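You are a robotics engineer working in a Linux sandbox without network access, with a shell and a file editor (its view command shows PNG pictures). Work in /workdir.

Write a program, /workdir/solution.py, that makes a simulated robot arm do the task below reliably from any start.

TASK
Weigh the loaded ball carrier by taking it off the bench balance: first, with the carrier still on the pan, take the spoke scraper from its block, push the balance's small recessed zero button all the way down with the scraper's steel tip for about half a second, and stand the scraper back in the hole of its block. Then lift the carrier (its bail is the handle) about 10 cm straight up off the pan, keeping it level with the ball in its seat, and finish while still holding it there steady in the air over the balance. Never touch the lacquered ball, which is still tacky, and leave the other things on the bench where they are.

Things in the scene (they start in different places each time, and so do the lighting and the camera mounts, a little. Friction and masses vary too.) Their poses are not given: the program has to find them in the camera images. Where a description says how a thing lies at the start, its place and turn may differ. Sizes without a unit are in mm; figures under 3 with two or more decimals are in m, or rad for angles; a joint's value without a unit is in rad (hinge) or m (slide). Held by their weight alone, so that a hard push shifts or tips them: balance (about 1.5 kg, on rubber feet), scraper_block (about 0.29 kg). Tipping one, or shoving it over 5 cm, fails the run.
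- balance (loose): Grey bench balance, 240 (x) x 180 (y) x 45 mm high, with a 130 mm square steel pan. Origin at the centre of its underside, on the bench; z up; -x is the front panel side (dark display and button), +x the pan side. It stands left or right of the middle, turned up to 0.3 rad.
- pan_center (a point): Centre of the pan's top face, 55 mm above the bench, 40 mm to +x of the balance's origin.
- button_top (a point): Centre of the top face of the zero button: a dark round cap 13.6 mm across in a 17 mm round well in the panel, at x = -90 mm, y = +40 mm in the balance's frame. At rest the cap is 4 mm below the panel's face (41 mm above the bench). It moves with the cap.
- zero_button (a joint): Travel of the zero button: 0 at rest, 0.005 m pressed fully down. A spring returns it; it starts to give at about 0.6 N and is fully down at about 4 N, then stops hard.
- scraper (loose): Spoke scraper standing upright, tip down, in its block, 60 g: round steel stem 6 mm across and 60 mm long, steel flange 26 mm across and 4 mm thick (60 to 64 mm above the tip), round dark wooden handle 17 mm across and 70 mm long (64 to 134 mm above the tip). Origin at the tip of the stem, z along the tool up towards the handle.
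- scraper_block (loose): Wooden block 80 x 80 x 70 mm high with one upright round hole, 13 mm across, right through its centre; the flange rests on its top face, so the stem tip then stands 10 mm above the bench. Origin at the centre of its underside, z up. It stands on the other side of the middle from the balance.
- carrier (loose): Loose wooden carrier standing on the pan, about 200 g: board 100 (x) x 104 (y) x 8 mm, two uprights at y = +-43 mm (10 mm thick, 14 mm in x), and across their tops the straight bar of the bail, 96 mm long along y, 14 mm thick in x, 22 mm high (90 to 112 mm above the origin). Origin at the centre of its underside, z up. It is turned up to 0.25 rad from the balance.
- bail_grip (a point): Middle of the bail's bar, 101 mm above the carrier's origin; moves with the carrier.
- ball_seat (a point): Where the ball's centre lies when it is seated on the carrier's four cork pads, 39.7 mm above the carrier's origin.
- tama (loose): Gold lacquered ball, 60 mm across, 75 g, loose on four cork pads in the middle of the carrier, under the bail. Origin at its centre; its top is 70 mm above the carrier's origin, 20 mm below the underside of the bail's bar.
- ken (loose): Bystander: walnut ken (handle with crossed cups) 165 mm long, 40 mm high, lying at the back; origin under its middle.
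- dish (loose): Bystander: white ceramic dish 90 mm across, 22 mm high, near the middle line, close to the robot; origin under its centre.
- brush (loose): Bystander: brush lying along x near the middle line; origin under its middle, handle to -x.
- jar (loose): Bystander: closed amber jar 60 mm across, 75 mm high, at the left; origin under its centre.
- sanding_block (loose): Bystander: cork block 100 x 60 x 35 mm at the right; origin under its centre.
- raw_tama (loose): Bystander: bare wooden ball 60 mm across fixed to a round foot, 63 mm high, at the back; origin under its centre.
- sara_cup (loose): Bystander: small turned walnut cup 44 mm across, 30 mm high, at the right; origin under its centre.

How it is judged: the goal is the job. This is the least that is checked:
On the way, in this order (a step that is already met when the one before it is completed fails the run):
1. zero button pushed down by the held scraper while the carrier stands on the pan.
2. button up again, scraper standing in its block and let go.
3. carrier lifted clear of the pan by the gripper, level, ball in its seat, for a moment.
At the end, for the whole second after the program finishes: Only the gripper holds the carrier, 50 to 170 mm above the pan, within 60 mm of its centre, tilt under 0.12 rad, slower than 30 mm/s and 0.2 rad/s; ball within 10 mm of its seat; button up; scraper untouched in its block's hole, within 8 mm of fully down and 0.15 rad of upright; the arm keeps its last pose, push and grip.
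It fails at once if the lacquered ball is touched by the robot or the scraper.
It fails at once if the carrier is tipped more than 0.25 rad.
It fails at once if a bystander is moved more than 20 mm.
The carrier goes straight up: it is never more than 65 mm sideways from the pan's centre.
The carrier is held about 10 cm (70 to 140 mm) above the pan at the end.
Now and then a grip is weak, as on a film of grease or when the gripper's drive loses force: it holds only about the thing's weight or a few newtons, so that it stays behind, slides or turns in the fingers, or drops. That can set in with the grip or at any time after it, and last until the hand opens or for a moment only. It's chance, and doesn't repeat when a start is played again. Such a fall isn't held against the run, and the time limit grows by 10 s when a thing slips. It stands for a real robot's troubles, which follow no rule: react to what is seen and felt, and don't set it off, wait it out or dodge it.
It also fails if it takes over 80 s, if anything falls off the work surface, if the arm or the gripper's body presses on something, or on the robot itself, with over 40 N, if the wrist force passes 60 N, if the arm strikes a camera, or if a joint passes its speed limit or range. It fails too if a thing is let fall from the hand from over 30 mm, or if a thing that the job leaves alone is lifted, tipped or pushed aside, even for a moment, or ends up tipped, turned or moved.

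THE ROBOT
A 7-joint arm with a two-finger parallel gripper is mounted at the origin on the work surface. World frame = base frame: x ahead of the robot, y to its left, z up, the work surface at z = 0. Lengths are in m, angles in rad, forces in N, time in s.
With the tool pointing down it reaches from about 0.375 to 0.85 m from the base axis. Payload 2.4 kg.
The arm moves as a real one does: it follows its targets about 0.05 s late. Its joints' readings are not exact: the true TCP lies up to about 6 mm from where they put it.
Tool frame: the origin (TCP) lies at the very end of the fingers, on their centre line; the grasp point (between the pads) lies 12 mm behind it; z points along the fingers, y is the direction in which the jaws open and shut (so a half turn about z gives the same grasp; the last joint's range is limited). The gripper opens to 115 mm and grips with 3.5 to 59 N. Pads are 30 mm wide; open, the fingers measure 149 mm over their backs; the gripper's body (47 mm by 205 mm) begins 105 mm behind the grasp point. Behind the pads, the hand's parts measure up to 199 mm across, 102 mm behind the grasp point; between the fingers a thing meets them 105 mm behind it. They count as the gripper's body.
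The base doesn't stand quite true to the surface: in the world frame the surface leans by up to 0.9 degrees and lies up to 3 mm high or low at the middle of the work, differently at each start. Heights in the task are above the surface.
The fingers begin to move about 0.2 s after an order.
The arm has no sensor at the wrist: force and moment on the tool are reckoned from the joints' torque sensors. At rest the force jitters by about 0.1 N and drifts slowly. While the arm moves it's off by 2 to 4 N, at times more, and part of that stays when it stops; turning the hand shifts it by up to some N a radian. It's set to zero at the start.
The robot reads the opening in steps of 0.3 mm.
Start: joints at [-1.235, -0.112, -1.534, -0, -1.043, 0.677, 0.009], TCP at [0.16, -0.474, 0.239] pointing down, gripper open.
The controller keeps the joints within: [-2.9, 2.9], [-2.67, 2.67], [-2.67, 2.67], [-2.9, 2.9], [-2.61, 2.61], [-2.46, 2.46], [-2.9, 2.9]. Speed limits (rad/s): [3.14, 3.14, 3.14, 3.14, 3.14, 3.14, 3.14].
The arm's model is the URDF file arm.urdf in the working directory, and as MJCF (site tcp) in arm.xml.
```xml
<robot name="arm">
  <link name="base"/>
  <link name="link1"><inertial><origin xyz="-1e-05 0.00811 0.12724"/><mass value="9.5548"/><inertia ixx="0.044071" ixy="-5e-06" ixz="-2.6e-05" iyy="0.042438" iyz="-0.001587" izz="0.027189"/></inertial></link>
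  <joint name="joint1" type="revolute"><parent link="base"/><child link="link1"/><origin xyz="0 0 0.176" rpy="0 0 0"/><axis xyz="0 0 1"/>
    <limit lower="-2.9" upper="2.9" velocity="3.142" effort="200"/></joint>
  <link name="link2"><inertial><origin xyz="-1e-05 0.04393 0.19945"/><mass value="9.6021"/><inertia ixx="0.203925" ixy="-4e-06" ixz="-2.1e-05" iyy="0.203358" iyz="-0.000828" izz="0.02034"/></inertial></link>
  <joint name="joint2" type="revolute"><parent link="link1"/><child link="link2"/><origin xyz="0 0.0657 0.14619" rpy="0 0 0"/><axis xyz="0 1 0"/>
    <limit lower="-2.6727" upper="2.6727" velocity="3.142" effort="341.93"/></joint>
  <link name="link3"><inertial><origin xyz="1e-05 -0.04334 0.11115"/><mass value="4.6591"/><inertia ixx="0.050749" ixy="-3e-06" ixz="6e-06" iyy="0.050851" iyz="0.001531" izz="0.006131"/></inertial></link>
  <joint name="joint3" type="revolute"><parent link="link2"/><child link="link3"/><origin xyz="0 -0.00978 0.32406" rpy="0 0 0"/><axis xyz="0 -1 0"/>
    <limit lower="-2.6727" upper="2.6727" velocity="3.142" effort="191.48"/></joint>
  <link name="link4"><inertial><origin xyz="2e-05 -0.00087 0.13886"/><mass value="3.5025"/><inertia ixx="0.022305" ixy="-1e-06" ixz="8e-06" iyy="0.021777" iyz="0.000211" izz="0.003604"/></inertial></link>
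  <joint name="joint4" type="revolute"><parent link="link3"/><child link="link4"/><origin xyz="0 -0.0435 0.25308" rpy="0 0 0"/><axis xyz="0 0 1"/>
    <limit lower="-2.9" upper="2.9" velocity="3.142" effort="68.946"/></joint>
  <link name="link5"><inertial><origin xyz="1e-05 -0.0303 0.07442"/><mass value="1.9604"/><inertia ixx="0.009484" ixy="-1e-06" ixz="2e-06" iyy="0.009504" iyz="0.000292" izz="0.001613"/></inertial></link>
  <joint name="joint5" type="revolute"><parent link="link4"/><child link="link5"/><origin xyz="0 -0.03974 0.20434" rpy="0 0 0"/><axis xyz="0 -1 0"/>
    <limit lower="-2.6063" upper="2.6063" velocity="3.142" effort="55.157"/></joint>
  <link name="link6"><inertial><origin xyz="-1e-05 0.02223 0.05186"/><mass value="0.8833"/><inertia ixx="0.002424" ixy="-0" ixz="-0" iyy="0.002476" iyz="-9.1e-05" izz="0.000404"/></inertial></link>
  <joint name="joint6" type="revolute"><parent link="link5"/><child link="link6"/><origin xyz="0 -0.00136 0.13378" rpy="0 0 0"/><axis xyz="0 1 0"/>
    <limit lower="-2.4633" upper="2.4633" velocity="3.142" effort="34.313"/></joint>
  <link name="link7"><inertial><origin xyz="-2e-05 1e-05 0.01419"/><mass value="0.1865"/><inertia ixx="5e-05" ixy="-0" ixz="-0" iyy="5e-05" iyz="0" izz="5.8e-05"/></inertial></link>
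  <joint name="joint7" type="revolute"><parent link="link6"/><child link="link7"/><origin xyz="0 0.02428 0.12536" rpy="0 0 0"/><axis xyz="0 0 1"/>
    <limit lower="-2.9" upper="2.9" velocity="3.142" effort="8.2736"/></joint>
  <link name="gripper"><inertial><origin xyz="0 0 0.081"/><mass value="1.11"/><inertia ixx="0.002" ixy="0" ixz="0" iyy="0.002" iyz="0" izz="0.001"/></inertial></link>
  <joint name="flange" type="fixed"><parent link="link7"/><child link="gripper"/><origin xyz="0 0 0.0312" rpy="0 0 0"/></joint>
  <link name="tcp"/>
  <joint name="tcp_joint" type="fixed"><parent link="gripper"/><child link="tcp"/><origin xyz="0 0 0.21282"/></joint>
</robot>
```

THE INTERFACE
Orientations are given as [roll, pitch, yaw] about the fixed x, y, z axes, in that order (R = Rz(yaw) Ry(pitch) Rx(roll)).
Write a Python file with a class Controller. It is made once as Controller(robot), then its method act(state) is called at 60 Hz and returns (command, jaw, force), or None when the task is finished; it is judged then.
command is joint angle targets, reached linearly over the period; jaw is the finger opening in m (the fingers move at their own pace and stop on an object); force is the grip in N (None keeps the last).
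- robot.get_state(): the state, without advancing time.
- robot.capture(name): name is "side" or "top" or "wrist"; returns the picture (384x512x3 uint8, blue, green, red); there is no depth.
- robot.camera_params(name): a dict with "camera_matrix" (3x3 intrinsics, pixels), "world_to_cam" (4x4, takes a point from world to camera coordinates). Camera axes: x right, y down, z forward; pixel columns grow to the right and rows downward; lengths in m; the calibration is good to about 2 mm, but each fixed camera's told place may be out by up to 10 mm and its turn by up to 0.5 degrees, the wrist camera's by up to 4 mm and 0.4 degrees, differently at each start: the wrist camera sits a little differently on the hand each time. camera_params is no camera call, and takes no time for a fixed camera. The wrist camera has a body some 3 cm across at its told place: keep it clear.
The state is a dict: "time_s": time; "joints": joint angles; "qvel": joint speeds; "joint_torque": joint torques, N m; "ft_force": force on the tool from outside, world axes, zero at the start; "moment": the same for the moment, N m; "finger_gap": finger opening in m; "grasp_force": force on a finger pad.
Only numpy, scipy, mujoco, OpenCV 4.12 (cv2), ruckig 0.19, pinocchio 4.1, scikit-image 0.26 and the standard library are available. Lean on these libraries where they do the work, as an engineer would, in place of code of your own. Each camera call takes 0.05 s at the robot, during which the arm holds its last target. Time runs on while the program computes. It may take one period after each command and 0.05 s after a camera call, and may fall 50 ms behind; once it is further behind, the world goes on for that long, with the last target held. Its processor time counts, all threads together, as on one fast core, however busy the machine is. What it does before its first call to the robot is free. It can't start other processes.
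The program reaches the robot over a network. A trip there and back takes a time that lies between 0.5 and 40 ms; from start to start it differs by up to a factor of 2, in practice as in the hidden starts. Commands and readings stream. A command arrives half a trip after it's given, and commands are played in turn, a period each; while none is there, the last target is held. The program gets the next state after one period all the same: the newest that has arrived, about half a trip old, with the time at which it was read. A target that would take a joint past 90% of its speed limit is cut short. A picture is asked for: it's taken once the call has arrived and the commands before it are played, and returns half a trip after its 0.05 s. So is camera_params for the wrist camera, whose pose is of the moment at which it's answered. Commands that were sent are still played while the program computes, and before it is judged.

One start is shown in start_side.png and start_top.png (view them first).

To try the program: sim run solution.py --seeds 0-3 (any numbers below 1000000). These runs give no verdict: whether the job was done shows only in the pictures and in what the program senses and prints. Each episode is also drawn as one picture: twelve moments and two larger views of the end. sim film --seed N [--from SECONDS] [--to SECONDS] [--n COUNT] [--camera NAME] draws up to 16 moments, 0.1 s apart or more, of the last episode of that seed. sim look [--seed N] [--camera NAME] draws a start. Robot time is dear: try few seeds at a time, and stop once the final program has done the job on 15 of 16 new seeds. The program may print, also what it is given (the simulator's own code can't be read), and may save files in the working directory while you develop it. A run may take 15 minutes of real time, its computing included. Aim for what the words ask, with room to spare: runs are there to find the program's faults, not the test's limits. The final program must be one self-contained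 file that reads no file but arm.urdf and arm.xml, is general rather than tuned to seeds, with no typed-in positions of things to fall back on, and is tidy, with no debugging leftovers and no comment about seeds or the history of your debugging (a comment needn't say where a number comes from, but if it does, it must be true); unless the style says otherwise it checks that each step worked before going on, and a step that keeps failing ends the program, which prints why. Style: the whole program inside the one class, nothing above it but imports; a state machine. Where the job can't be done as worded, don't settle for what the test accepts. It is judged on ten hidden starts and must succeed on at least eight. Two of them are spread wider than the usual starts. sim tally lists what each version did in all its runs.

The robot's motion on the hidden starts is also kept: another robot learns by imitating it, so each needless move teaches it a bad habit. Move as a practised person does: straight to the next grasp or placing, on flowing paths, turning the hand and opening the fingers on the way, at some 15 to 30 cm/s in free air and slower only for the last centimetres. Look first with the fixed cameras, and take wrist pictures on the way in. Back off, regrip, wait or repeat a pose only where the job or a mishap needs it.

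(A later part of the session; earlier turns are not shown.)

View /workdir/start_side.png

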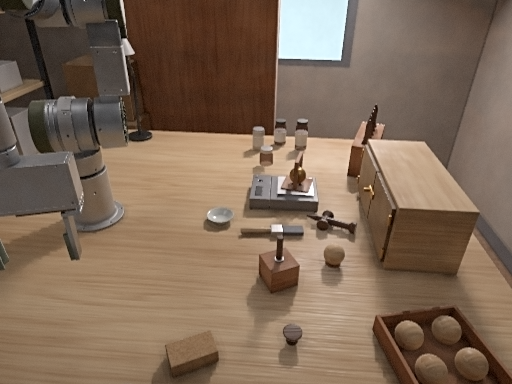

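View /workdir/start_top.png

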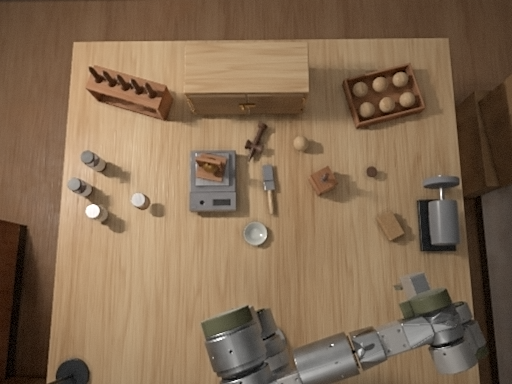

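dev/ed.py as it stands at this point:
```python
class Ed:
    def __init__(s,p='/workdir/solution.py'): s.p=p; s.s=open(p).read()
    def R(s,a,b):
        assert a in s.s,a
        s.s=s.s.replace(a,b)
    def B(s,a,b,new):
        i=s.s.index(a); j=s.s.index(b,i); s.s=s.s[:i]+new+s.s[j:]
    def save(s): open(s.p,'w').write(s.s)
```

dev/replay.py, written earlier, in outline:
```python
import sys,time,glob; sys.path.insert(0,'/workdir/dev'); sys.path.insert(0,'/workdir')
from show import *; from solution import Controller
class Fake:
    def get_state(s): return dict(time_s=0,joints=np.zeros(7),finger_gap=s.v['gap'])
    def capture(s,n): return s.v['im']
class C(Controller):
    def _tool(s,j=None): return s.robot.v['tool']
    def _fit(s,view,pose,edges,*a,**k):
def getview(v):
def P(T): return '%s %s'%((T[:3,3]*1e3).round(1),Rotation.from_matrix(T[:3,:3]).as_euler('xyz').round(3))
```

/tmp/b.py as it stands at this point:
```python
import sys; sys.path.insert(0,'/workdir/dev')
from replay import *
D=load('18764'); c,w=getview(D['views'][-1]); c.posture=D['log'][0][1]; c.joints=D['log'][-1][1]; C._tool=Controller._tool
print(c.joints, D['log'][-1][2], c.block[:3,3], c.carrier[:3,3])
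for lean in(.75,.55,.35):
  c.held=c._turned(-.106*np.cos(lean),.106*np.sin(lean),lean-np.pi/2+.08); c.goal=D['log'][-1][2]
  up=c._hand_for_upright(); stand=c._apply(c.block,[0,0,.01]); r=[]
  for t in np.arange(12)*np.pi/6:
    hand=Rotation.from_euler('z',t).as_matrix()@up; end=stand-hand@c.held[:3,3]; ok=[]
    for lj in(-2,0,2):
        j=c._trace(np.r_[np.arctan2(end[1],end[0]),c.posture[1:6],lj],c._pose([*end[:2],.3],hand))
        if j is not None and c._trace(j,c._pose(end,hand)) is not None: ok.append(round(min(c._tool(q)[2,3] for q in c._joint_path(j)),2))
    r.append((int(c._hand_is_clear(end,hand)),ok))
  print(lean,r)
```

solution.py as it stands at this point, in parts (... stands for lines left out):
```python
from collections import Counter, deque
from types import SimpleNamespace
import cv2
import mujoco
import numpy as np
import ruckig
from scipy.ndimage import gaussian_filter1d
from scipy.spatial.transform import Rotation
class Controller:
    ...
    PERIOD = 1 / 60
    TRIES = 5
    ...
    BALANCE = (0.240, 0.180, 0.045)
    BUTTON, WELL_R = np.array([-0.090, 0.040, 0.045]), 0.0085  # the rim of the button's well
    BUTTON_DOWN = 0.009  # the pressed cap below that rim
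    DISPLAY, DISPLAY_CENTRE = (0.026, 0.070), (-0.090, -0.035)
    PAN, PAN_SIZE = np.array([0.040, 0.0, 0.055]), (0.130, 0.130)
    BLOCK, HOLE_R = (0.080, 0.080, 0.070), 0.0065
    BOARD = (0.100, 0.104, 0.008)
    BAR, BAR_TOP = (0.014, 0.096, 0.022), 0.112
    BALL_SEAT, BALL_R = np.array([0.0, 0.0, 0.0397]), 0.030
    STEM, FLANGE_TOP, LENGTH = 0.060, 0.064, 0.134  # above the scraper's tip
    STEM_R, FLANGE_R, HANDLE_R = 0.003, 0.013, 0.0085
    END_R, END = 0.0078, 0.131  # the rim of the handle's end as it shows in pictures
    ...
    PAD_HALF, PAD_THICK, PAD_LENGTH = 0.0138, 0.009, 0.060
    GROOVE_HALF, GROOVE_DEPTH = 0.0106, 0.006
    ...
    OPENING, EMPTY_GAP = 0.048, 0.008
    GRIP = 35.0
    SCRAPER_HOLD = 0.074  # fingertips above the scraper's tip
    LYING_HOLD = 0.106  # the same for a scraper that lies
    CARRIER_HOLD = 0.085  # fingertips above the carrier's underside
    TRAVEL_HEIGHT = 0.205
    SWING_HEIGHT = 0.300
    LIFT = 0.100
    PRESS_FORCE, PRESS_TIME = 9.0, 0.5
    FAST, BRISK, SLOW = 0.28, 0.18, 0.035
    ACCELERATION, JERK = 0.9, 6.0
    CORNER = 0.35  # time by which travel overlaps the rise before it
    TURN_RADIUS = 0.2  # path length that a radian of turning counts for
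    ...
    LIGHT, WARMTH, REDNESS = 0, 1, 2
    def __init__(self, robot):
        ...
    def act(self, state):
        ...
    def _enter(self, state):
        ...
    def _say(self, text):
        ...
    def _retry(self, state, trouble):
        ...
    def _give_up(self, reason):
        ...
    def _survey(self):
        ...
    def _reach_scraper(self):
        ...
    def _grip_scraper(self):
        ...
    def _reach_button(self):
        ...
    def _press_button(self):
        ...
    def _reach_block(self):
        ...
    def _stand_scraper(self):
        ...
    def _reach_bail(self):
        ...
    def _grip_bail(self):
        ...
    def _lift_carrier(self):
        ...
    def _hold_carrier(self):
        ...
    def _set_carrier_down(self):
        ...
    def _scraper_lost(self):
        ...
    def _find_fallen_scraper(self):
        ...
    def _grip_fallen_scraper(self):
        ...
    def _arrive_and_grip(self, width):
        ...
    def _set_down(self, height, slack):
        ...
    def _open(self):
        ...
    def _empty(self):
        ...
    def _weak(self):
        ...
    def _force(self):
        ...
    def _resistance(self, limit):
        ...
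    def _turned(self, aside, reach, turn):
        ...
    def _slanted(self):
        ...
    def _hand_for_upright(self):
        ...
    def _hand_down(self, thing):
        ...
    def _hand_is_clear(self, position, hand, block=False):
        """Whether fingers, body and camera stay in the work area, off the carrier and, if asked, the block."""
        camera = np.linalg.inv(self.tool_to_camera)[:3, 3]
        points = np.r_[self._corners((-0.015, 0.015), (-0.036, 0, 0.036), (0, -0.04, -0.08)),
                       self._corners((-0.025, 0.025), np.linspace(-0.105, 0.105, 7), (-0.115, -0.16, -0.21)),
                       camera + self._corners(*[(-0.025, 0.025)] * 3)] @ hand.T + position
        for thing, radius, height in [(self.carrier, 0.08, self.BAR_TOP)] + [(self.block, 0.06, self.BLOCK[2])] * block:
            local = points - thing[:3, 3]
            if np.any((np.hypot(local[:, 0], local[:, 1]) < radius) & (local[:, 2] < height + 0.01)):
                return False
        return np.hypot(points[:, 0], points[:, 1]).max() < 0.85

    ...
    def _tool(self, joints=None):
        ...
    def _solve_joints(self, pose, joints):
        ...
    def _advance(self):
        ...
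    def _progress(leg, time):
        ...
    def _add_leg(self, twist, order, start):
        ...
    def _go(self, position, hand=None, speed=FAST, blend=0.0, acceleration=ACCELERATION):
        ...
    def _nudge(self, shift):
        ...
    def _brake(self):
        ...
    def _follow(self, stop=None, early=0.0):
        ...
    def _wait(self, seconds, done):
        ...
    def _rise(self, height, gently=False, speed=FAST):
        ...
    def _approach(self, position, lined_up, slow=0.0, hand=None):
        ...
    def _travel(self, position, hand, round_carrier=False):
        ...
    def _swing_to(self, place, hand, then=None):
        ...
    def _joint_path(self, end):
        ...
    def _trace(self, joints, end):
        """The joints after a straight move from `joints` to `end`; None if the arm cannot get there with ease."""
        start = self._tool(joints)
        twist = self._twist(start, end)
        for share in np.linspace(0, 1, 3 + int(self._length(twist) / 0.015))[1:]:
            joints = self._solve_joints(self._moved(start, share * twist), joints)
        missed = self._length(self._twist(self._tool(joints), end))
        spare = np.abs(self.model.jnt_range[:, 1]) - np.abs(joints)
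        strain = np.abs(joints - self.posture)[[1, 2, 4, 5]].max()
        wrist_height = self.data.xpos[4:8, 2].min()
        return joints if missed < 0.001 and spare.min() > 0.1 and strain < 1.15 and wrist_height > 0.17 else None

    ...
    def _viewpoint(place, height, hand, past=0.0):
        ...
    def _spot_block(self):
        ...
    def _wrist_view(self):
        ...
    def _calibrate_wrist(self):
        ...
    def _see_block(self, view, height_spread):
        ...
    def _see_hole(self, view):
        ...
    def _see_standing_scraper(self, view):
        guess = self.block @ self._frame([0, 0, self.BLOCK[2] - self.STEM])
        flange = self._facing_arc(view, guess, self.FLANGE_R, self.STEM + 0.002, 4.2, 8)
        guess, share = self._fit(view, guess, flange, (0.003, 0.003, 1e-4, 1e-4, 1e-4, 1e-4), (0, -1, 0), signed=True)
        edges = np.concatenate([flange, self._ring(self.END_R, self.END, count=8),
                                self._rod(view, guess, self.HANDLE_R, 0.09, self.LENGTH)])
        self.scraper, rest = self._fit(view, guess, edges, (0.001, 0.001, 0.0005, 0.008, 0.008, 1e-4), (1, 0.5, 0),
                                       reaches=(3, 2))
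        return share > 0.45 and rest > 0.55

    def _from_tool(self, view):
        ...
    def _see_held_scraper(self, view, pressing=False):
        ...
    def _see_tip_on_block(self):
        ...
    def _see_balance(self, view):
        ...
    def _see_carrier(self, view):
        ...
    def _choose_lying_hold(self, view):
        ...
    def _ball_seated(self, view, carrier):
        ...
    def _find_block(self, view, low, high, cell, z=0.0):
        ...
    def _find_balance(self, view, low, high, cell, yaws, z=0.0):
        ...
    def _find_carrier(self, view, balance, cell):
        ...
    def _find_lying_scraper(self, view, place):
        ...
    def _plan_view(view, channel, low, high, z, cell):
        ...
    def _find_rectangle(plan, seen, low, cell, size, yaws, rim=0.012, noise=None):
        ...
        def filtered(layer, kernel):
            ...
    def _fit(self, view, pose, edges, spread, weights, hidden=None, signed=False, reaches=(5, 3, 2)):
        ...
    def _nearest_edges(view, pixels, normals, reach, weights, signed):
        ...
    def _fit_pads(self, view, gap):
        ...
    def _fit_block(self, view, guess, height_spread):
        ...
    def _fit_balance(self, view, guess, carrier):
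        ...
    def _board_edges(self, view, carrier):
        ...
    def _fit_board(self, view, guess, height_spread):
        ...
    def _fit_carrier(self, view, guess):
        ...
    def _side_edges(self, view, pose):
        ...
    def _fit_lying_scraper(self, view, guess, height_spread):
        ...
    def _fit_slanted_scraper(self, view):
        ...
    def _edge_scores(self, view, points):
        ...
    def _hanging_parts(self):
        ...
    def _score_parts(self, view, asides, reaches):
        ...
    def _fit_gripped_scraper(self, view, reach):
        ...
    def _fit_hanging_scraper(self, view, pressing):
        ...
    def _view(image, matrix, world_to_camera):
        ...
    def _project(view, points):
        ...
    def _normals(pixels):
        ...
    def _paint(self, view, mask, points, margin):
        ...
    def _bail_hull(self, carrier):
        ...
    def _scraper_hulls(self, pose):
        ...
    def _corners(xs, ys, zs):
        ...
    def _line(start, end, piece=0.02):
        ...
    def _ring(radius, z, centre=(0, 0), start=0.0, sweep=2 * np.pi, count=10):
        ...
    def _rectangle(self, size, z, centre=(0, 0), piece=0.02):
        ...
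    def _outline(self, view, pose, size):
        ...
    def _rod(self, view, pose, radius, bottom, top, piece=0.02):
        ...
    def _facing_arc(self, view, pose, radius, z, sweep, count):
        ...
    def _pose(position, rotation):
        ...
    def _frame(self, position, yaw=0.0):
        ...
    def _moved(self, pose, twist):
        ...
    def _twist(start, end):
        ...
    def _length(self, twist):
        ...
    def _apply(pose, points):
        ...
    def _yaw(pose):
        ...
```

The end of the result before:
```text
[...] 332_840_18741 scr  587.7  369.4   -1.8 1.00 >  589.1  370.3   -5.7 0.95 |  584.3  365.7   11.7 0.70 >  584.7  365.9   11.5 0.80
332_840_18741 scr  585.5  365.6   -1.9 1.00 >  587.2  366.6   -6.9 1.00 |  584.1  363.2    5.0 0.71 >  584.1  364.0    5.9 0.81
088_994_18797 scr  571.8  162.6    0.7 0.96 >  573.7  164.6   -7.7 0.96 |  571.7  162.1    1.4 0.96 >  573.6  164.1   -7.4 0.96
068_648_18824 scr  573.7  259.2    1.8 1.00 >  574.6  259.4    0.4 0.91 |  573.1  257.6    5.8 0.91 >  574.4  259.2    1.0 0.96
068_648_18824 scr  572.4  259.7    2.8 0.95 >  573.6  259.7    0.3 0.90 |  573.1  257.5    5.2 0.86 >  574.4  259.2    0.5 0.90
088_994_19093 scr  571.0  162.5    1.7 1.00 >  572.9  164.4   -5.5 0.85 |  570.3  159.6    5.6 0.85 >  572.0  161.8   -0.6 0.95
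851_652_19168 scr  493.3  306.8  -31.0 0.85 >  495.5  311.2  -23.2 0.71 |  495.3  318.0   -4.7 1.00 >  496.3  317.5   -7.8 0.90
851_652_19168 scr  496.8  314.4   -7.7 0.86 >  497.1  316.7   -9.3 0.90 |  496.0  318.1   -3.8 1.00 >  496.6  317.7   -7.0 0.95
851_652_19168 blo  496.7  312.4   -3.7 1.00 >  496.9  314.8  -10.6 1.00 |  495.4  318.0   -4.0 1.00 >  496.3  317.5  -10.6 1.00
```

```bash
cd /workdir && python3 - <<'E'
import sys; sys.path.insert(0,'dev')
from ed import Ed
e=Ed()
e.B('    def _see_hole','    def _see_standing_scraper','''    def _see_hole(self, view):
        """Centres the block on the dark spot near its middle."""
        low, cell, top = self.block[:2, 3] - 0.022, 0.0005, self.block[2, 3] + self.BLOCK[2]
        plan, seen = self._plan_view(view, self.LIGHT, low, low + 0.044, top, cell)
        place, _, likeness = self._find_rectangle(np.median(plan) - plan, seen, low, cell, (0.011, 0.011), [0.0],
                                                  rim=0.005, noise=0.03)
        guess = self._pose([*place, self.block[2, 3]], self.block[:3, :3])
        pose, share = self._fit(view, guess, self._ring(self.HOLE_R, self.BLOCK[2], count=8),
                                (0.002, 0.002, 1e-4, 1e-4, 1e-4, 1e-4), (-1, 0, 0), signed=True, reaches=(3, 2))
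        if likeness > 0.5 and share > 0.7:
            self.block = pose
        return likeness

''')
e.B('    def _fit_block','    def _fit_balance','''    def _fit_block(self, view, guess, height_spread):
        """With nothing in the hand the far edge shows, and the near side, which may mirror the bench, is left out."""
        hidden, edges = view.hidden.copy(), self._outline(view, guess, self.BLOCK)
        if self.held is None:
            standing = guess @ self._frame([0, 0, self.BLOCK[2] - self.STEM])
            self._paint(view, hidden, self._scraper_hulls(standing)[1], 3)
            eye = self._apply(np.linalg.inv(guess), view.eye)
            axis = np.abs(eye[:2]).argmax()
            edges = edges[~np.isclose(edges[:, 0, axis], np.sign(eye[axis]) * self.BLOCK[axis] / 2)]
        return self._fit(view, guess, edges, (0.01, 0.01, height_spread, 0.008, 0.008, 0.1), (0, 0, 8), hidden,
                         signed=True, reaches=(9, 5, 3, 2))

''')
e.save()
E
cat > /tmp/d.py <<'E'
import sys; sys.path.insert(0,'/workdir/dev')
from replay import *
import glob
o=[]; seen=set()
for f in sorted(glob.glob('/workdir/data/r_*.pkl'),key=lambda f:f[-9:]):
    D=pickle.load(open(f,'rb'))
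    if '17670' in f: continue
    n=0
    for v in D['views']:
        if v['tool'] is None or v['state'] not in('_reach_scraper','_reach_block') or 'known' not in v: continue
        key=(f[-17:-10],v['state'],round(v['tool'][0,1]),n)
        if v['state']=='_reach_scraper': n=min(n+1,1)
        if key in seen: continue
        seen.add(key)
        c,w=getview(v); c.lying_hold=.106; old=[T for nm,T,_,_ in v['fits'] if nm=='_fit_block']
        t=time.process_time()
        if v['state']=='_reach_block':
            c._see_held_scraper(w); ok=c._see_block(w,.004 if c._slanted() else .0005); b=c.block.copy(); l=c._see_hole(w); r='hole %s like %.2f share %.2f'%(((c.block-b)[:2,3]*1e3).round(1),l,c.fits[-1][2])
        else:
            c.held=None; c.block[2,3]=0; ok=c._see_block(w,.006); b=c.block.copy(); sh=c.fits[-1][2]; s=c._see_standing_scraper(w); r='share %.2f scraper %s %s'%(sh,s,((c.scraper-b)[:2,3]*1e3).round(1))
        print(f[-17:-4],v['state'][7:10],ok,(old[0][:3,3]*1e3).round(1) if old else None,(b[:3,3]*1e3).round(1),r,'%.3f'%(time.process_time()-t))
        v['fits']=[x for x in c.fits if x[0] in('_fit_block','_see_hole')]; cx,cy=c._project(w,c._apply(b,[0,0,.07])).round().astype(int); cy=max(cy,60)
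        import io,contextlib
        with contextlib.redirect_stdout(io.StringIO()): o.append(views(dict(views=[v]),box=(cx-60,cy-60,120,120),k=2,n=1))
while len(o)%8:o.append(o[0]*0)
cv2.imwrite('/tmp/v.png',np.vstack([np.hstack(o[i:i+8]) for i in range(0,len(o),8)]))
E
python3 /tmp/d.py
```

View /tmp/v.png

```text
989_660_16849 scr True [445.6 122.9 -10.5] [444.  118.1  -4.5] share 1.00 scraper True [1.9 6.1] 0.052
989_660_16849 scr True [447.3 124.3 -22.2] [445.4 123.2  -4.8] share 1.00 scraper True [0.1 1.1] 0.051
358_943_16853 scr True [ 618.1 -225.2   -6.8] [ 617.3 -227.    -3.2] share 1.00 scraper True [1.1 1.5] 0.050
358_943_16853 scr True [ 618.7 -224.3   -8.5] [ 617.7 -226.3   -4. ] share 1.00 scraper True [0.8 0.9] 0.049
358_943_16966 blo True [ 611.  -233.3   -4.5] [ 615.4 -223.7   -6.1] hole [-0.3  0.4] like 0.88 share 1.00 0.093
989_660_16970 blo True [443.4 123.9  -7. ] [443.3 123.8  -5.7] hole [-0.1  0.1] like 0.83 share 0.75 0.116
739_832_16972 scr True [ 519.  -120.9    1.3] [ 519.2 -120.5    0.7] share 1.00 scraper True [0.5 0.7] 0.144
739_832_16972 blo True [ 516.3 -120.2    1.4] [ 516.2 -120.2    1.3] hole [0. 0.] like 0.86 share 0.62 0.091
643_841_17605 scr True [627.5 231.7  -3.5] [628.4 228.2  -2.1] share 1.00 scraper True [-0.7  3.1] 0.138
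643_841_17605 blo True [627.6 230.4  -3.5] [627.6 230.4  -3.5] hole [0. 0.] like 0.68 share 0.60 0.096
670_867_17605 scr True [ 483.6 -205.6   -3.3] [ 483.5 -206.5   -2. ] share 1.00 scraper True [0.6 2.3] 0.134
670_867_17605 blo True [ 483.3 -206.    -3.3] [ 483.3 -206.    -3.3] hole [-1.1  0.5] like 0.66 share 0.80 0.119
772_922_17606 scr True [ 582.9 -230.3   -3.1] [ 582.7 -230.9   -2. ] share 1.00 scraper True [0.1 1.8] 0.124
772_922_17606 blo True [ 582.6 -230.7   -2.9] [ 582.6 -230.7   -2.9] hole [-1.5  0.2] like 0.70 share 1.00 0.083
413_754_17607 scr True [500.1 306.4   1.9] [499.7 305.7   3.3] share 1.00 scraper True [1.2 1. ] 0.174
413_754_17607 blo True [499.9 306.2   2. ] [499.9 306.2   2. ] hole [ 0.9 -0.5] like 0.60 share 1.00 0.140
782_655_17675 scr True [ 605.5 -235.8  -10.3] [ 604.9 -236.1   -8.8] share 1.00 scraper True [0.8 0.5] 0.135
782_655_18083 blo True [ 606.8 -236.6   -1.8] [ 606.7 -236.5   -1.8] hole [0. 0.] like 0.83 share 0.50 0.141
894_739_18090 scr True [ 465.4 -281.6   -6.1] [ 465.  -282.3   -5.2] share 1.00 scraper True [0.8 1.3] 0.058
245_999_18111 scr True [490.6 269.1  -3.3] [490.7 268.7  -2.9] share 1.00 scraper True [-0.   2.8] 0.055
245_999_18111 blo True [490.4 268.1  -3.2] [490.4 268.1  -3.2] hole [1.2 1.4] like 0.84 share 0.88 0.121
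245_999_18111 scr True [490.  268.   -1.6] [490.  267.9  -1.4] share 0.93 scraper True [-0.7  4.3] 0.051
245_999_18111 blo True [488.6 269.1  -1.6] [488.7 269.1  -1.5] hole [0. 0.] like 0.86 share 0.67 0.168
151_902_18401 scr True [495.  187.3  -2.7] [494.7 186.6  -1.8] share 1.00 scraper True [1.1 1.4] 0.096
027_700_18469 scr True [ 626.4 -136.2   -4.7] [ 625.6 -138.3   -1.6] share 1.00 scraper True [2.1 1.6] 0.044
027_700_18469 scr True [ 626.8 -135.4   -4.8] [ 626.  -138.4   -1.1] share 1.00 scraper False [2.2 2.5] 0.047
851_652_18475 scr True [495.6 317.8  -6.7] [495.8 316.3  -4.6] share 1.00 scraper True [0.2 2.3] 0.037
655_914_18513 scr True [588.4 134.1  -4.9] [588.4 131.9  -0.5] share 0.94 scraper True [1.  2.3] 0.046
655_914_18513 scr True [588.8 132.4  -1.6] [588.9 131.9  -0.1] share 1.00 scraper True [0.6 1.3] 0.047
655_914_18513 blo True [587.5 132.6  -1.6] [587.5 132.6  -1.6] hole [1.2 0.5] like 0.88 share 0.88 0.080
168_676_18547 scr True [ 465.3 -202.7   -6.4] [ 465.3 -203.1   -5.7] share 1.00 scraper True [0.6 0.8] 0.142
168_676_18547 blo True [ 464.8 -201.9   -6.4] [ 464.8 -201.9   -6.4] hole [0. 0.] like 0.79 share 0.62 0.065
332_840_18741 scr True [587.7 369.4  -1.8] [587.6 369.1  -1.4] share 1.00 scraper True [1.3 1.9] 0.116
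332_840_18741 blo True [587.8 372.3  -5.5] [587.8 372.3  -5.5] hole [0. 0.] like 0.85 share 0.62 0.083
332_840_18741 scr True [585.6 365.6  -2.4] [585.7 365.8  -2.4] share 1.00 scraper True [2.7 2.5] 0.039
088_994_18797 scr True [571.8 162.6   0.7] [571.7 161.9   1.8] share 1.00 scraper True [1.1 3.1] 0.046
088_994_18797 blo True [573.7 169.7  -3.3] [573.7 169.7  -3.3] hole [0. 0.] like 0.86 share 0.62 0.127
068_648_18824 scr True [573.7 259.2   1.8] [573.6 258.6   2.7] share 0.94 scraper True [1.4 0.8] 0.047
068_648_18824 blo True [575.5 264.2  -0.4] [575.5 264.2  -0.4] hole [0. 0.] like 0.83 share 0.50 0.125
068_648_18824 scr True [572.4 259.7   2.8] [572.3 257.1   7. ] share 1.00 scraper True [2.2 3.5] 0.040
088_994_19093 scr True [571.  162.5   1.7] [570.8 161.5   3.1] share 1.00 scraper True [1.1 2.5] 0.051
851_652_19168 scr True [493.3 306.8 -31. ] [495.4 318.   -4.7] share 1.00 scraper True [ 0.3 -0.7] 0.053
851_652_19168 scr True [496.6 313.9 -13.2] [496.1 317.7  -4.7] share 1.00 scraper True [0.2 0. ] 0.055
851_652_19168 blo True [497.2 311.7 -13. ] [497.2 311.7 -13. ] hole [0. 0.] like 0.78 share 0.62 0.205
```

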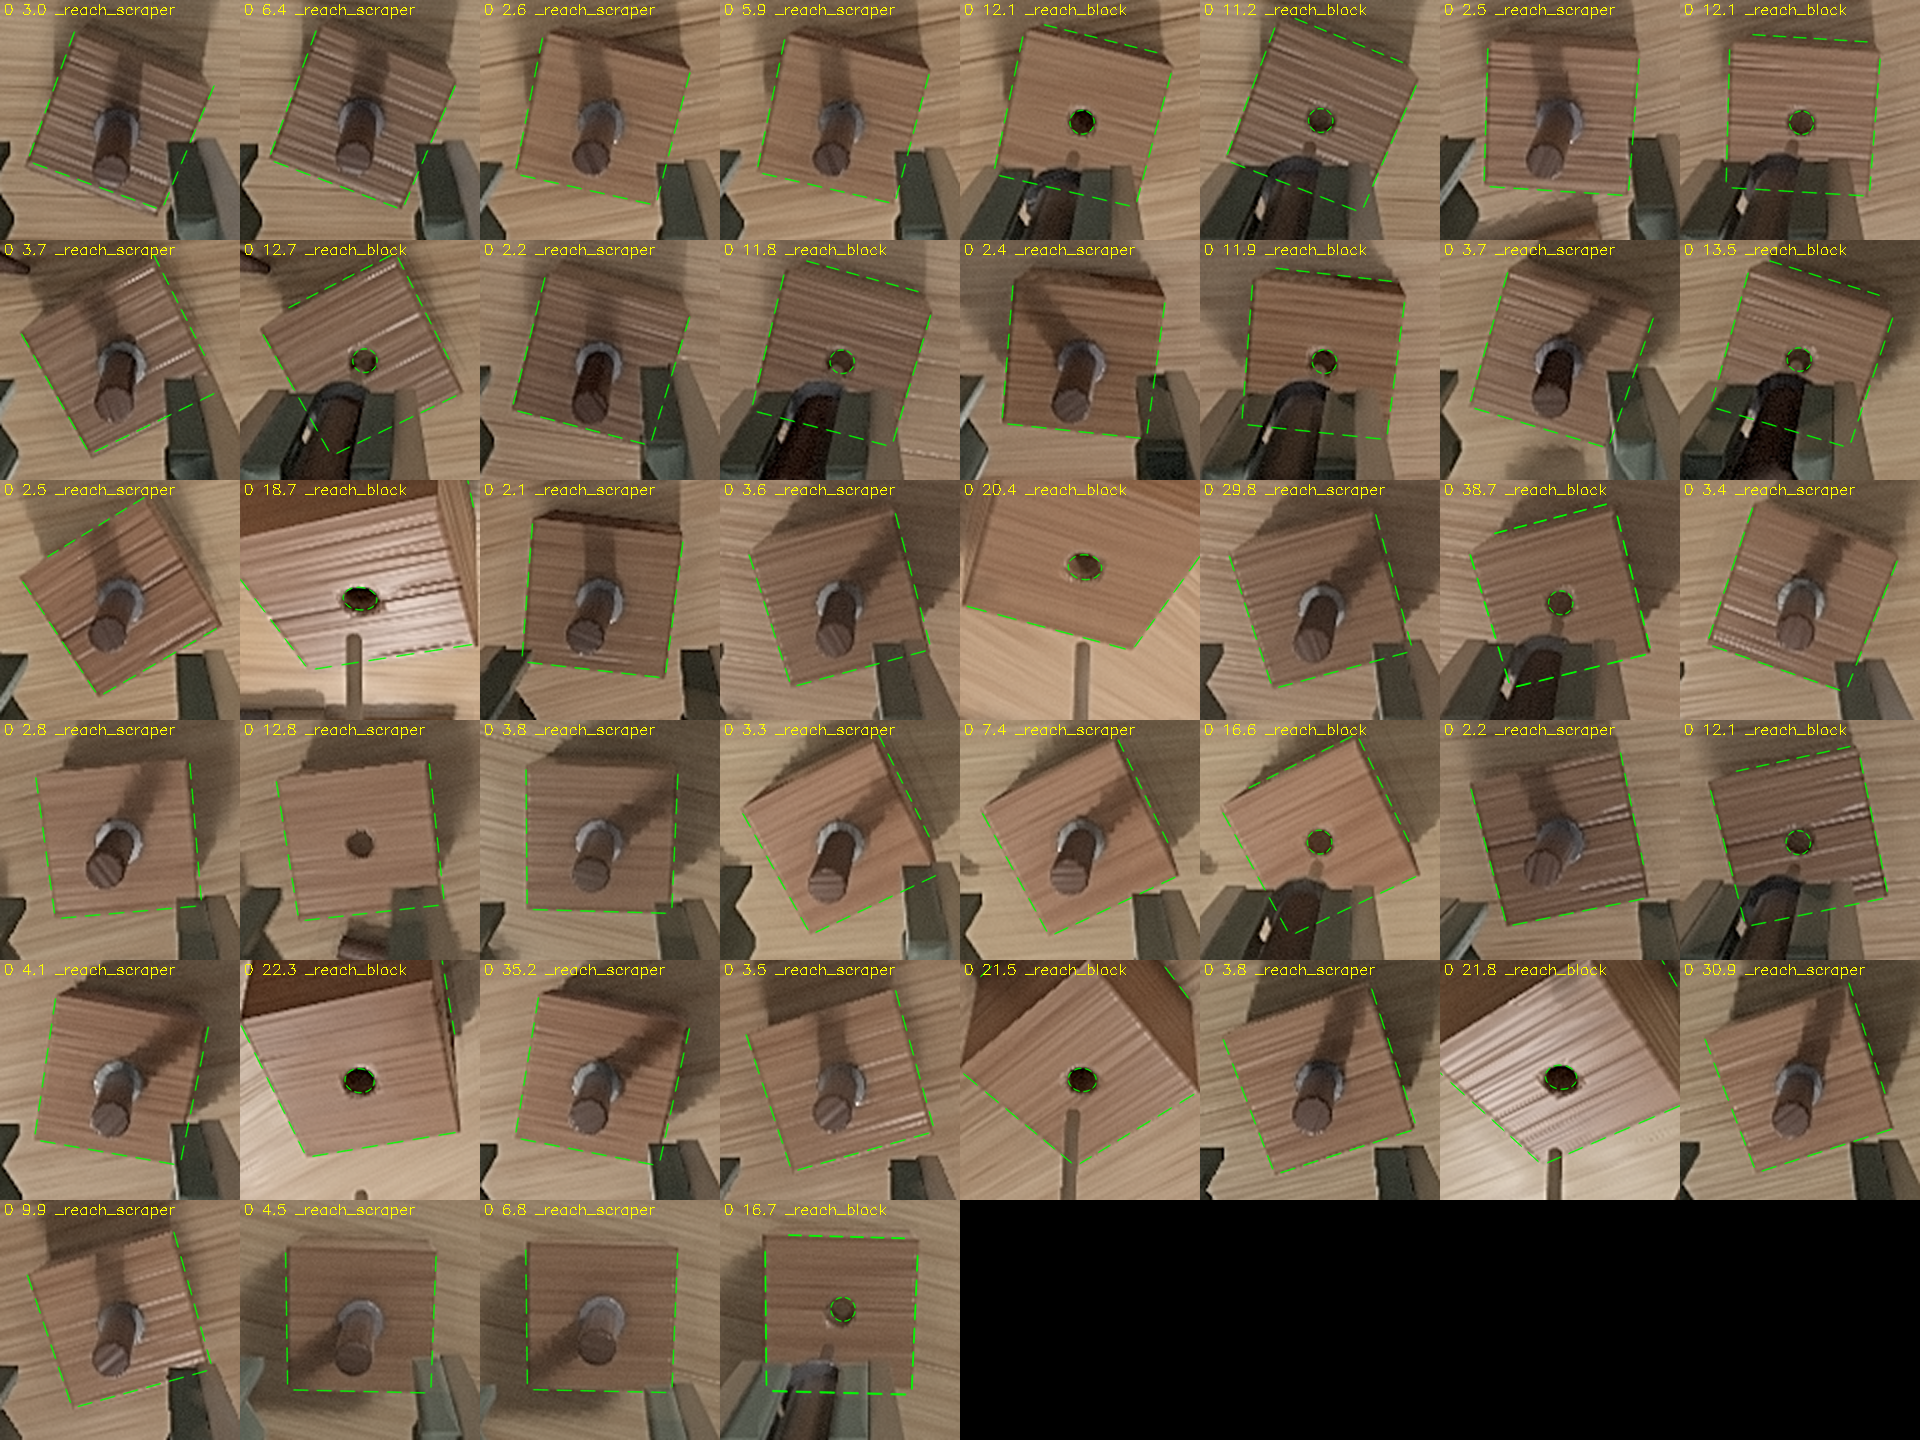

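```bash
cd /workdir && cat > /tmp/e.py <<'E'
import sys; sys.path.insert(0,'/workdir/dev')
from replay import *
import glob
D=load('19168'); L=D['log']
for l in L:
    if 5.55<l[0]['time_s']<5.8: print('%.2f'%l[0]['time_s'],round(fk(l[0]['joints'])[2,3]*1e3,1),round(l[0]['ft_force'][2],1),end=' | ')
print()
for f in sorted(glob.glob('/workdir/data/r_*.pkl'),key=lambda f:f[-9:]):
    D=pickle.load(open(f,'rb')); ev=D['events']; L=D['log']; names=[e[1] for e in ev]
    if '_press_button' not in names: continue
    i=names.index('_press_button'); t0,t1=ev[i][0],ev[i+1][0]
    if names[i-2]!='_grip_scraper': continue
    Z=lambda a,b:min(fk(l[0]['joints'])[2,3] for l in L if a<=l[0]['time_s']<=b)
    zp=Z(t0,t1); zg=Z(ev[i-2][0]+.3,ev[i-1][0])
    v=[v for v in D['views'] if v['state']=='_reach_scraper' and v['t']<ev[i-2][0]+.1][-1]
    old=[T for nm,T,_,_ in v['fits'] if nm=='_fit_block'][-1][2,3]
    c,w=getview(v); c.held=None; c.block[2,3]=0; c._see_block(w,.006); new=c.block[2,3]
    bal=[T for v in D['views'] if v['state']=='_reach_button' for nm,T,_,_ in v['fits'] if nm=='_fit_balance'][-1]
    rim=c._apply(bal,c.BUTTON)[2]
    print(f[-17:-4],['%.1f'%(1e3*(rim-(zp-(zg-b-.01)))) for b in(old,new)])
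E
python3 /tmp/e.py
```

```text
5.56 77.6 -1.0 | 5.58 74.9 -0.5 | 5.59 72.3 -0.8 | 5.61 69.8 -2.1 | 5.62 67.6 -2.5 | 5.64 65.6 -0.9 | 5.66 64.8 20.7 | 5.67 65.0 6.6 | 5.69 64.9 26.7 | 5.71 64.9 25.8 | 5.72 64.8 33.9 | 5.74 64.8 36.2 | 5.76 64.8 37.4 | 5.78 64.8 38.1 | 5.79 64.8 39.9 | 
358_943_16966 ['10.2', '7.1']
989_660_16970 ['6.0', '4.9']
739_832_16972 ['8.6', '9.2']
643_841_17605 ['13.1', '11.7']
670_867_17605 ['9.4', '8.0']
772_922_17606 ['9.7', '8.6']
413_754_17607 ['0.4', '-0.9']
245_999_18111 ['5.1', '4.9']
027_700_18469 ['5.1', '1.9']
851_652_18475 ['10.0', '7.9']
655_914_18513 ['7.7', '6.3']
168_676_18547 ['11.2', '10.4']
332_840_18741 ['5.8', '5.8']
851_652_18764 ['10.0', '8.0']
068_648_18824 ['5.1', '0.9']
088_994_19093 ['6.6', '3.4']
851_652_19129 ['10.0', '8.0']
851_652_19168 ['14.1', '5.7']
```

```bash
cd /workdir && python3 - <<'E'
import sys; sys.path.insert(0,'dev')
from ed import Ed
e=Ed()
e.B('    def _see_hole','    def _see_standing_scraper','''    def _see_hole(self, view):
        """Centres the block on the dark spot near its middle."""
        low, cell, top = self.block[:2, 3] - 0.022, 0.0005, self.block[2, 3] + self.BLOCK[2]
        plan, seen = self._plan_view(view, self.LIGHT, low, low + 0.044, top, cell)
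        place, _, likeness = self._find_rectangle(np.median(plan) - plan, seen, low, cell, (0.011, 0.011), [0.0],
                                                  rim=0.005, noise=0.03)
        guess = self._pose([*place, self.block[2, 3]], self.block[:3, :3])
        pose, share = self._fit(view, guess, self._ring(self.HOLE_R, self.BLOCK[2], count=8),
                                (0.001, 0.001, 1e-4, 1e-4, 1e-4, 1e-4), (-1, 0, 0), signed=True, reaches=(2, 2))
        if likeness > 0.5 and share > 0.35:
            self.block = pose

''')
e.B('    def _fit_block','    def _fit_balance','''    def _fit_block(self, view, guess, height_spread):
        """The near side may mirror the bench, so where the far edge shows the fit starts without it."""
        hidden, edges = view.hidden.copy(), self._outline(view, guess, self.BLOCK)
        passes = [(edges, (9, 5, 3, 2))]
        if self.held is None:
            standing = guess @ self._frame([0, 0, self.BLOCK[2] - self.STEM])
            self._paint(view, hidden, self._scraper_hulls(standing)[1], 3)
            eye = self._apply(np.linalg.inv(guess), view.eye)
            axis = np.abs(eye[:2]).argmax()
            near = np.isclose(edges[:, 0, axis], np.sign(eye[axis]) * self.BLOCK[axis] / 2)
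            passes = [(edges[~near], (9, 5, 3)), (edges, (2, 2))]
        pose, shares = guess, []
        for edges, reaches in passes:
            pose, share = self._fit(view, pose, edges, (0.01, 0.01, height_spread, 0.008, 0.008, 0.1), (0, 0, 8),
                                    hidden, signed=True, reaches=reaches)
            shares.append(share)
        return pose, np.mean(shares)

''')
e.R('''        guess, share = self._fit(view, guess, flange, (0.003, 0.003, 1e-4, 1e-4, 1e-4, 1e-4), (0, -1, 0), signed=True)
''','''        guess, share = self._fit(view, guess, flange, (0.004, 0.004, 1e-4, 1e-4, 1e-4, 1e-4), (0, -1, 0),
                                 signed=True, reaches=(8, 5, 3, 2))
''')
e.save()
E
sed -i 's/l=c._see_hole(w)/l=c._see_hole(w) or 0/' /tmp/d.py; python3 /tmp/d.py; python3 /tmp/e.py | tail -18
```

```text
989_660_16849 scr True [445.6 122.9 -10.5] [444.1 118.2  -4.9] share 0.67 scraper True [1.9 6.1] 0.052
989_660_16849 scr True [447.3 124.3 -22.2] [445.5 123.7  -5.9] share 1.00 scraper True [-0.   0.9] 0.048
358_943_16853 scr True [ 618.1 -225.2   -6.8] [ 618.1 -225.2   -6.7] share 1.00 scraper True [0.7 0.8] 0.048
358_943_16853 scr True [ 618.7 -224.3   -8.5] [ 618.6 -224.5   -7.5] share 1.00 scraper True [0.6 0.3] 0.037
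358_943_16966 blo True [ 611.  -233.3   -4.5] [ 615.4 -223.7   -6.1] hole [-0.3  0.3] like 0.00 share 1.00 0.075
989_660_16970 blo True [443.4 123.9  -7. ] [443.3 123.8  -5.7] hole [-0.   0.3] like 0.00 share 0.62 0.075
739_832_16972 scr True [ 519.  -120.9    1.3] [ 518.9 -120.9    1.3] share 1.00 scraper True [0.6 0.9] 0.154
739_832_16972 blo True [ 516.3 -120.2    1.4] [ 516.2 -120.2    1.3] hole [0.3 0.7] like 0.00 share 0.62 0.090
643_841_17605 scr True [627.5 231.7  -3.5] [628.4 228.5  -2.5] share 0.76 scraper True [-0.7  2.9] 0.144
643_841_17605 blo True [627.6 230.4  -3.5] [627.6 230.4  -3.5] hole [-1.8 -0.2] like 0.00 share 0.80 0.088
670_867_17605 scr True [ 483.6 -205.6   -3.3] [ 483.6 -205.6   -3.4] share 1.00 scraper True [0.3 1.9] 0.154
670_867_17605 blo True [ 483.3 -206.    -3.3] [ 483.3 -206.    -3.3] hole [-1.3  0.4] like 0.00 share 0.80 0.087
772_922_17606 scr True [ 582.9 -230.3   -3.1] [ 582.9 -230.2   -3.3] share 1.00 scraper True [-0.2  1.6] 0.132
772_922_17606 blo True [ 582.6 -230.7   -2.9] [ 582.6 -230.7   -2.9] hole [-1.6  0.1] like 0.00 share 1.00 0.057
413_754_17607 scr True [500.1 306.4   1.9] [500.1 306.4   2.1] share 1.00 scraper True [1. 1.] 0.158
413_754_17607 blo True [499.9 306.2   2. ] [499.9 306.2   2. ] hole [ 0.9 -0.7] like 0.00 share 1.00 0.082
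782_655_17675 scr True [ 605.5 -235.8  -10.3] [ 605.5 -235.7  -10.8] share 1.00 scraper True [0.3 0.5] 0.172
782_655_18083 blo True [ 606.8 -236.6   -1.8] [ 606.7 -236.5   -1.8] hole [0.4 0.1] like 0.00 share 0.50 0.112
894_739_18090 scr True [ 465.4 -281.6   -6.1] [ 465.4 -281.6   -6.3] share 1.00 scraper True [0.7 1. ] 0.055
245_999_18111 scr True [490.6 269.1  -3.3] [490.6 269.1  -3.4] share 0.85 scraper True [0.  2.6] 0.052
245_999_18111 blo True [490.4 268.1  -3.2] [490.4 268.1  -3.2] hole [1.2 1.4] like 0.00 share 0.75 0.104
245_999_18111 scr True [490.  268.   -1.6] [490.  267.9  -1.5] share 0.81 scraper True [-0.7  4.3] 0.057
245_999_18111 blo True [488.6 269.1  -1.6] [488.7 269.1  -1.5] hole [0.4 0.6] like 0.00 share 0.67 0.162
151_902_18401 scr True [495.  187.3  -2.7] [494.8 186.9  -2.2] share 0.95 scraper True [1.  1.3] 0.098
027_700_18469 scr True [ 626.4 -136.2   -4.7] [ 626.4 -136.2   -4.9] share 1.00 scraper True [1.7 0.7] 0.046
027_700_18469 scr True [ 626.8 -135.4   -4.8] [ 626.  -138.2   -1.4] share 0.70 scraper False [-8.2  2.8] 0.054
851_652_18475 scr True [495.6 317.8  -6.7] [495.6 317.9  -7. ] share 0.95 scraper True [0.3 1.7] 0.044
655_914_18513 scr True [588.4 134.1  -4.9] [588.3 134.   -4.6] share 0.91 scraper True [0.6 1.3] 0.051
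655_914_18513 scr True [588.8 132.4  -1.6] [588.8 132.4  -1.1] share 1.00 scraper True [0.5 1.1] 0.038
655_914_18513 blo True [587.5 132.6  -1.6] [587.5 132.6  -1.6] hole [1.4 0.5] like 0.00 share 0.88 0.085
168_676_18547 scr True [ 465.3 -202.7   -6.4] [ 465.3 -202.7   -6.6] share 0.91 scraper True [0.5 0.7] 0.151
168_676_18547 blo True [ 464.8 -201.9   -6.4] [ 464.8 -201.9   -6.4] hole [1.  0.4] like 0.00 share 0.50 0.053
332_840_18741 scr True [587.7 369.4  -1.8] [587.7 369.4  -1.9] share 1.00 scraper True [1.3 1.8] 0.120
332_840_18741 blo True [587.8 372.3  -5.5] [587.8 372.3  -5.5] hole [ 0.4 -0. ] like 0.00 share 0.62 0.107
332_840_18741 scr True [585.6 365.6  -2.4] [585.5 365.6  -2.1] share 1.00 scraper True [2.8 2.6] 0.041
088_994_18797 scr True [571.8 162.6   0.7] [571.8 162.6   0.8] share 0.96 scraper True [1.2 3.2] 0.036
088_994_18797 blo True [573.7 169.7  -3.3] [573.7 169.7  -3.3] hole [-0.6  0.2] like 0.00 share 0.62 0.069
068_648_18824 scr True [573.7 259.2   1.8] [573.7 259.2   1.9] share 1.00 scraper True [0.9 0.8] 0.056
068_648_18824 blo True [575.5 264.2  -0.4] [575.5 264.2  -0.4] hole [-1.  -1.1] like 0.00 share 0.50 0.107
068_648_18824 scr True [572.4 259.7   2.8] [572.4 259.6   3.2] share 0.95 scraper True [1.5 2.1] 0.040
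088_994_19093 scr True [571.  162.5   1.7] [571.  162.5   1.8] share 1.00 scraper True [1.1 2.3] 0.053
851_652_19168 scr True [493.3 306.8 -31. ] [495.3 317.9  -5.1] share 1.00 scraper True [ 0.4 -0.6] 0.054
851_652_19168 scr True [496.6 313.9 -13.2] [496.1 317.6  -5. ] share 0.71 scraper True [0.2 0.1] 0.047
851_652_19168 blo True [497.2 311.7 -13. ] [497.2 311.7 -13. ] hole [0.1 6.4] like 0.00 share 0.62 0.216
358_943_16966 ['10.2', '10.6']
989_660_16970 ['6.0', '5.3']
739_832_16972 ['8.6', '8.6']
643_841_17605 ['13.1', '12.1']
670_867_17605 ['9.4', '9.5']
772_922_17606 ['9.7', '9.9']
413_754_17607 ['0.4', '0.2']
245_999_18111 ['5.1', '5.0']
027_700_18469 ['5.1', '5.2']
851_652_18475 ['10.0', '10.3']
655_914_18513 ['7.7', '7.3']
168_676_18547 ['11.2', '11.4']
332_840_18741 ['5.8', '5.5']
851_652_18764 ['10.0', '10.3']
068_648_18824 ['5.1', '4.7']
088_994_19093 ['6.6', '5.9']
851_652_19129 ['10.0', '10.3']
851_652_19168 ['14.1', '6.0']
```

```bash
cd /workdir && cat > /tmp/b.py <<'E'
import sys; sys.path.insert(0,'/workdir/dev')
from replay import *
D=load('19129'); v=D['views'][-1]; c,w=getview(v); c.posture=D['log'][0][1]; c.joints=D['log'][-1][1]; C._tool=Controller._tool
S=max(v['fits'],key=lambda f:f[2])[1]@np.linalg.inv(c._frame([0,0,.106]))
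l=min([l for l in D['log'] if l[0]['time_s']>v['t']],key=lambda l:fk(l[0]['joints'])[2,3]); T=fk(l[0]['joints'])
seen=np.linalg.inv(T)@S; print(seen.round(3)); c.held=c._turned(seen[0, 3], seen[2, 3], np.arctan2(-seen[0, 2], -seen[2, 2])); print(c.held.round(3))
c.goal=D['log'][-1][2]
up=c._hand_for_upright(); stand=c._apply(c.block,[0,0,.01]); print(up,stand)
for t in np.arange(12)*np.pi/6:
    hand=Rotation.from_euler('z',t).as_matrix()@up; end=stand-hand@c.held[:3,3]; ok=[]
    for lj in(-2,0,2):
        j=c._trace(np.r_[np.arctan2(end[1],end[0]),c.posture[1:6],lj],c._pose([*end[:2],.3],hand))
        if j is not None:
            k=j
            for s in np.linspace(0,1,15): k=c._solve_joints(c._pose([*end[:2],.3+s*(end[2]-.3)],hand),k)
            ok.append((c._trace(j,c._pose(end,hand)) is not None,round(float(c.data.xpos[4:8,2].min()),3),round(float(np.abs(k-c.posture)[[1,2,4,5]].max()),2)))
    print(int(c._hand_is_clear(end,hand)),ok)
E
python3 /tmp/b.py
```

```text
[[ 0.196  0.005  0.981 -0.105]
 [-0.004 -1.     0.006 -0.001]
 [ 0.981 -0.005 -0.196  0.018]
 [ 0.     0.     0.     1.   ]]
[[ 0.196 -0.     0.981 -0.105]
 [-0.    -1.    -0.     0.   ]
 [ 0.981  0.    -0.196  0.018]
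 [ 0.     0.     0.     1.   ]]
[[ 0.0233  0.9929  0.1165]
 [ 0.1947 -0.1188  0.9736]
 [ 0.9806 -0.     -0.1961]] [0.4957 0.3177 0.0033]
1 [(False, 0.158, 0.5), (False, 0.158, 0.5)]
1 [(False, 0.158, 0.89), (False, 0.158, 0.9)]
1 [(False, 0.158, 1.26), (False, 0.158, 1.3)]
1 []
1 []
1 []
1 []
1 [(False, 0.158, 1.16), (False, 0.158, 1.13)]
1 [(False, 0.158, 0.77), (False, 0.158, 0.76)]
1 [(False, 0.158, 0.8), (False, 0.158, 0.79)]
1 []
1 []
```

```bash
cd /workdir && python3 - <<'E'
import sys; sys.path.insert(0,'dev')
from ed import Ed
e=Ed()
e.R("wrist_height > 0.17","wrist_height > 0.15")
e.R('''                       camera + self._corners(*[(-0.025, 0.025)] * 3)] @ hand.T + position''','''                       self._corners((-0.06, 0.06), (-0.06, 0, 0.06), (-0.26, -0.32, -0.38)),
                       camera + self._corners(*[(-0.025, 0.025)] * 3)] @ hand.T + position''')
e.R("Whether fingers, body and camera stay in the work area, off the carrier and, if asked, the block.","Whether fingers, body, wrist and camera stay in the work area, off the carrier and, if asked, the block.")
e.save()
E
awk 'length>120{print FILENAME": "FNR": "$0}' solution.py
python3 - <<'E'
import re,ast
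s=open('/workdir/solution.py').read()
t=ast.parse(s); c=[n for n in t.body if isinstance(n,ast.ClassDef)][0]
for n in c.body:
    if isinstance(n,ast.FunctionDef):
        if len(re.findall(r'\b'+n.name+r'\b',s))<2: print('unused',n.name)
        names={x.id for x in ast.walk(n) if isinstance(x,ast.Name) and isinstance(x.ctx,ast.Load)}
        for a in n.args.args:
            if a.arg not in names: print('arg',n.name,a.arg)
        for x in ast.walk(n):
            if isinstance(x,ast.Name) and isinstance(x.ctx,ast.Store) and x.id not in names and x.id!='_': print('var',n.name,x.id)
    if isinstance(n,ast.Assign):
        for x in ast.walk(n.targets[0]):
            if isinstance(x,ast.Name) and len(re.findall(r'\b'+x.id+r'\b',s))<2: print('const',x.id)
E
```

```text
solution.py: 318:         self._say(f"done: carrier held {1000 * height:.0f} mm above the pan, swung by {swing:.3f} rad, ball in its seat")
solution.py: 720:         return SimpleNamespace(maps=view.maps, hidden=np.zeros_like(view.hidden), projection=view.projection @ view.tool,
solution.py: 832:             on_balance = np.all(np.abs(self._apply(np.linalg.inv(self.balance), raised)) < np.r_[self.BALANCE[:2], 1] / 2)
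solution.py: 862:         total, share = (cv2.GaussianBlur(layer.astype(np.float32), (0, 0), 0.012 / cell) for layer in (plan * seen, seen))
solution.py: 1130:         ends = (((self.STEM_R, 0.0), (self.STEM_R, self.STEM)), ((self.FLANGE_R, self.STEM), (self.HANDLE_R, self.LENGTH)))
unused __init__
unused act
arg _enter self
```

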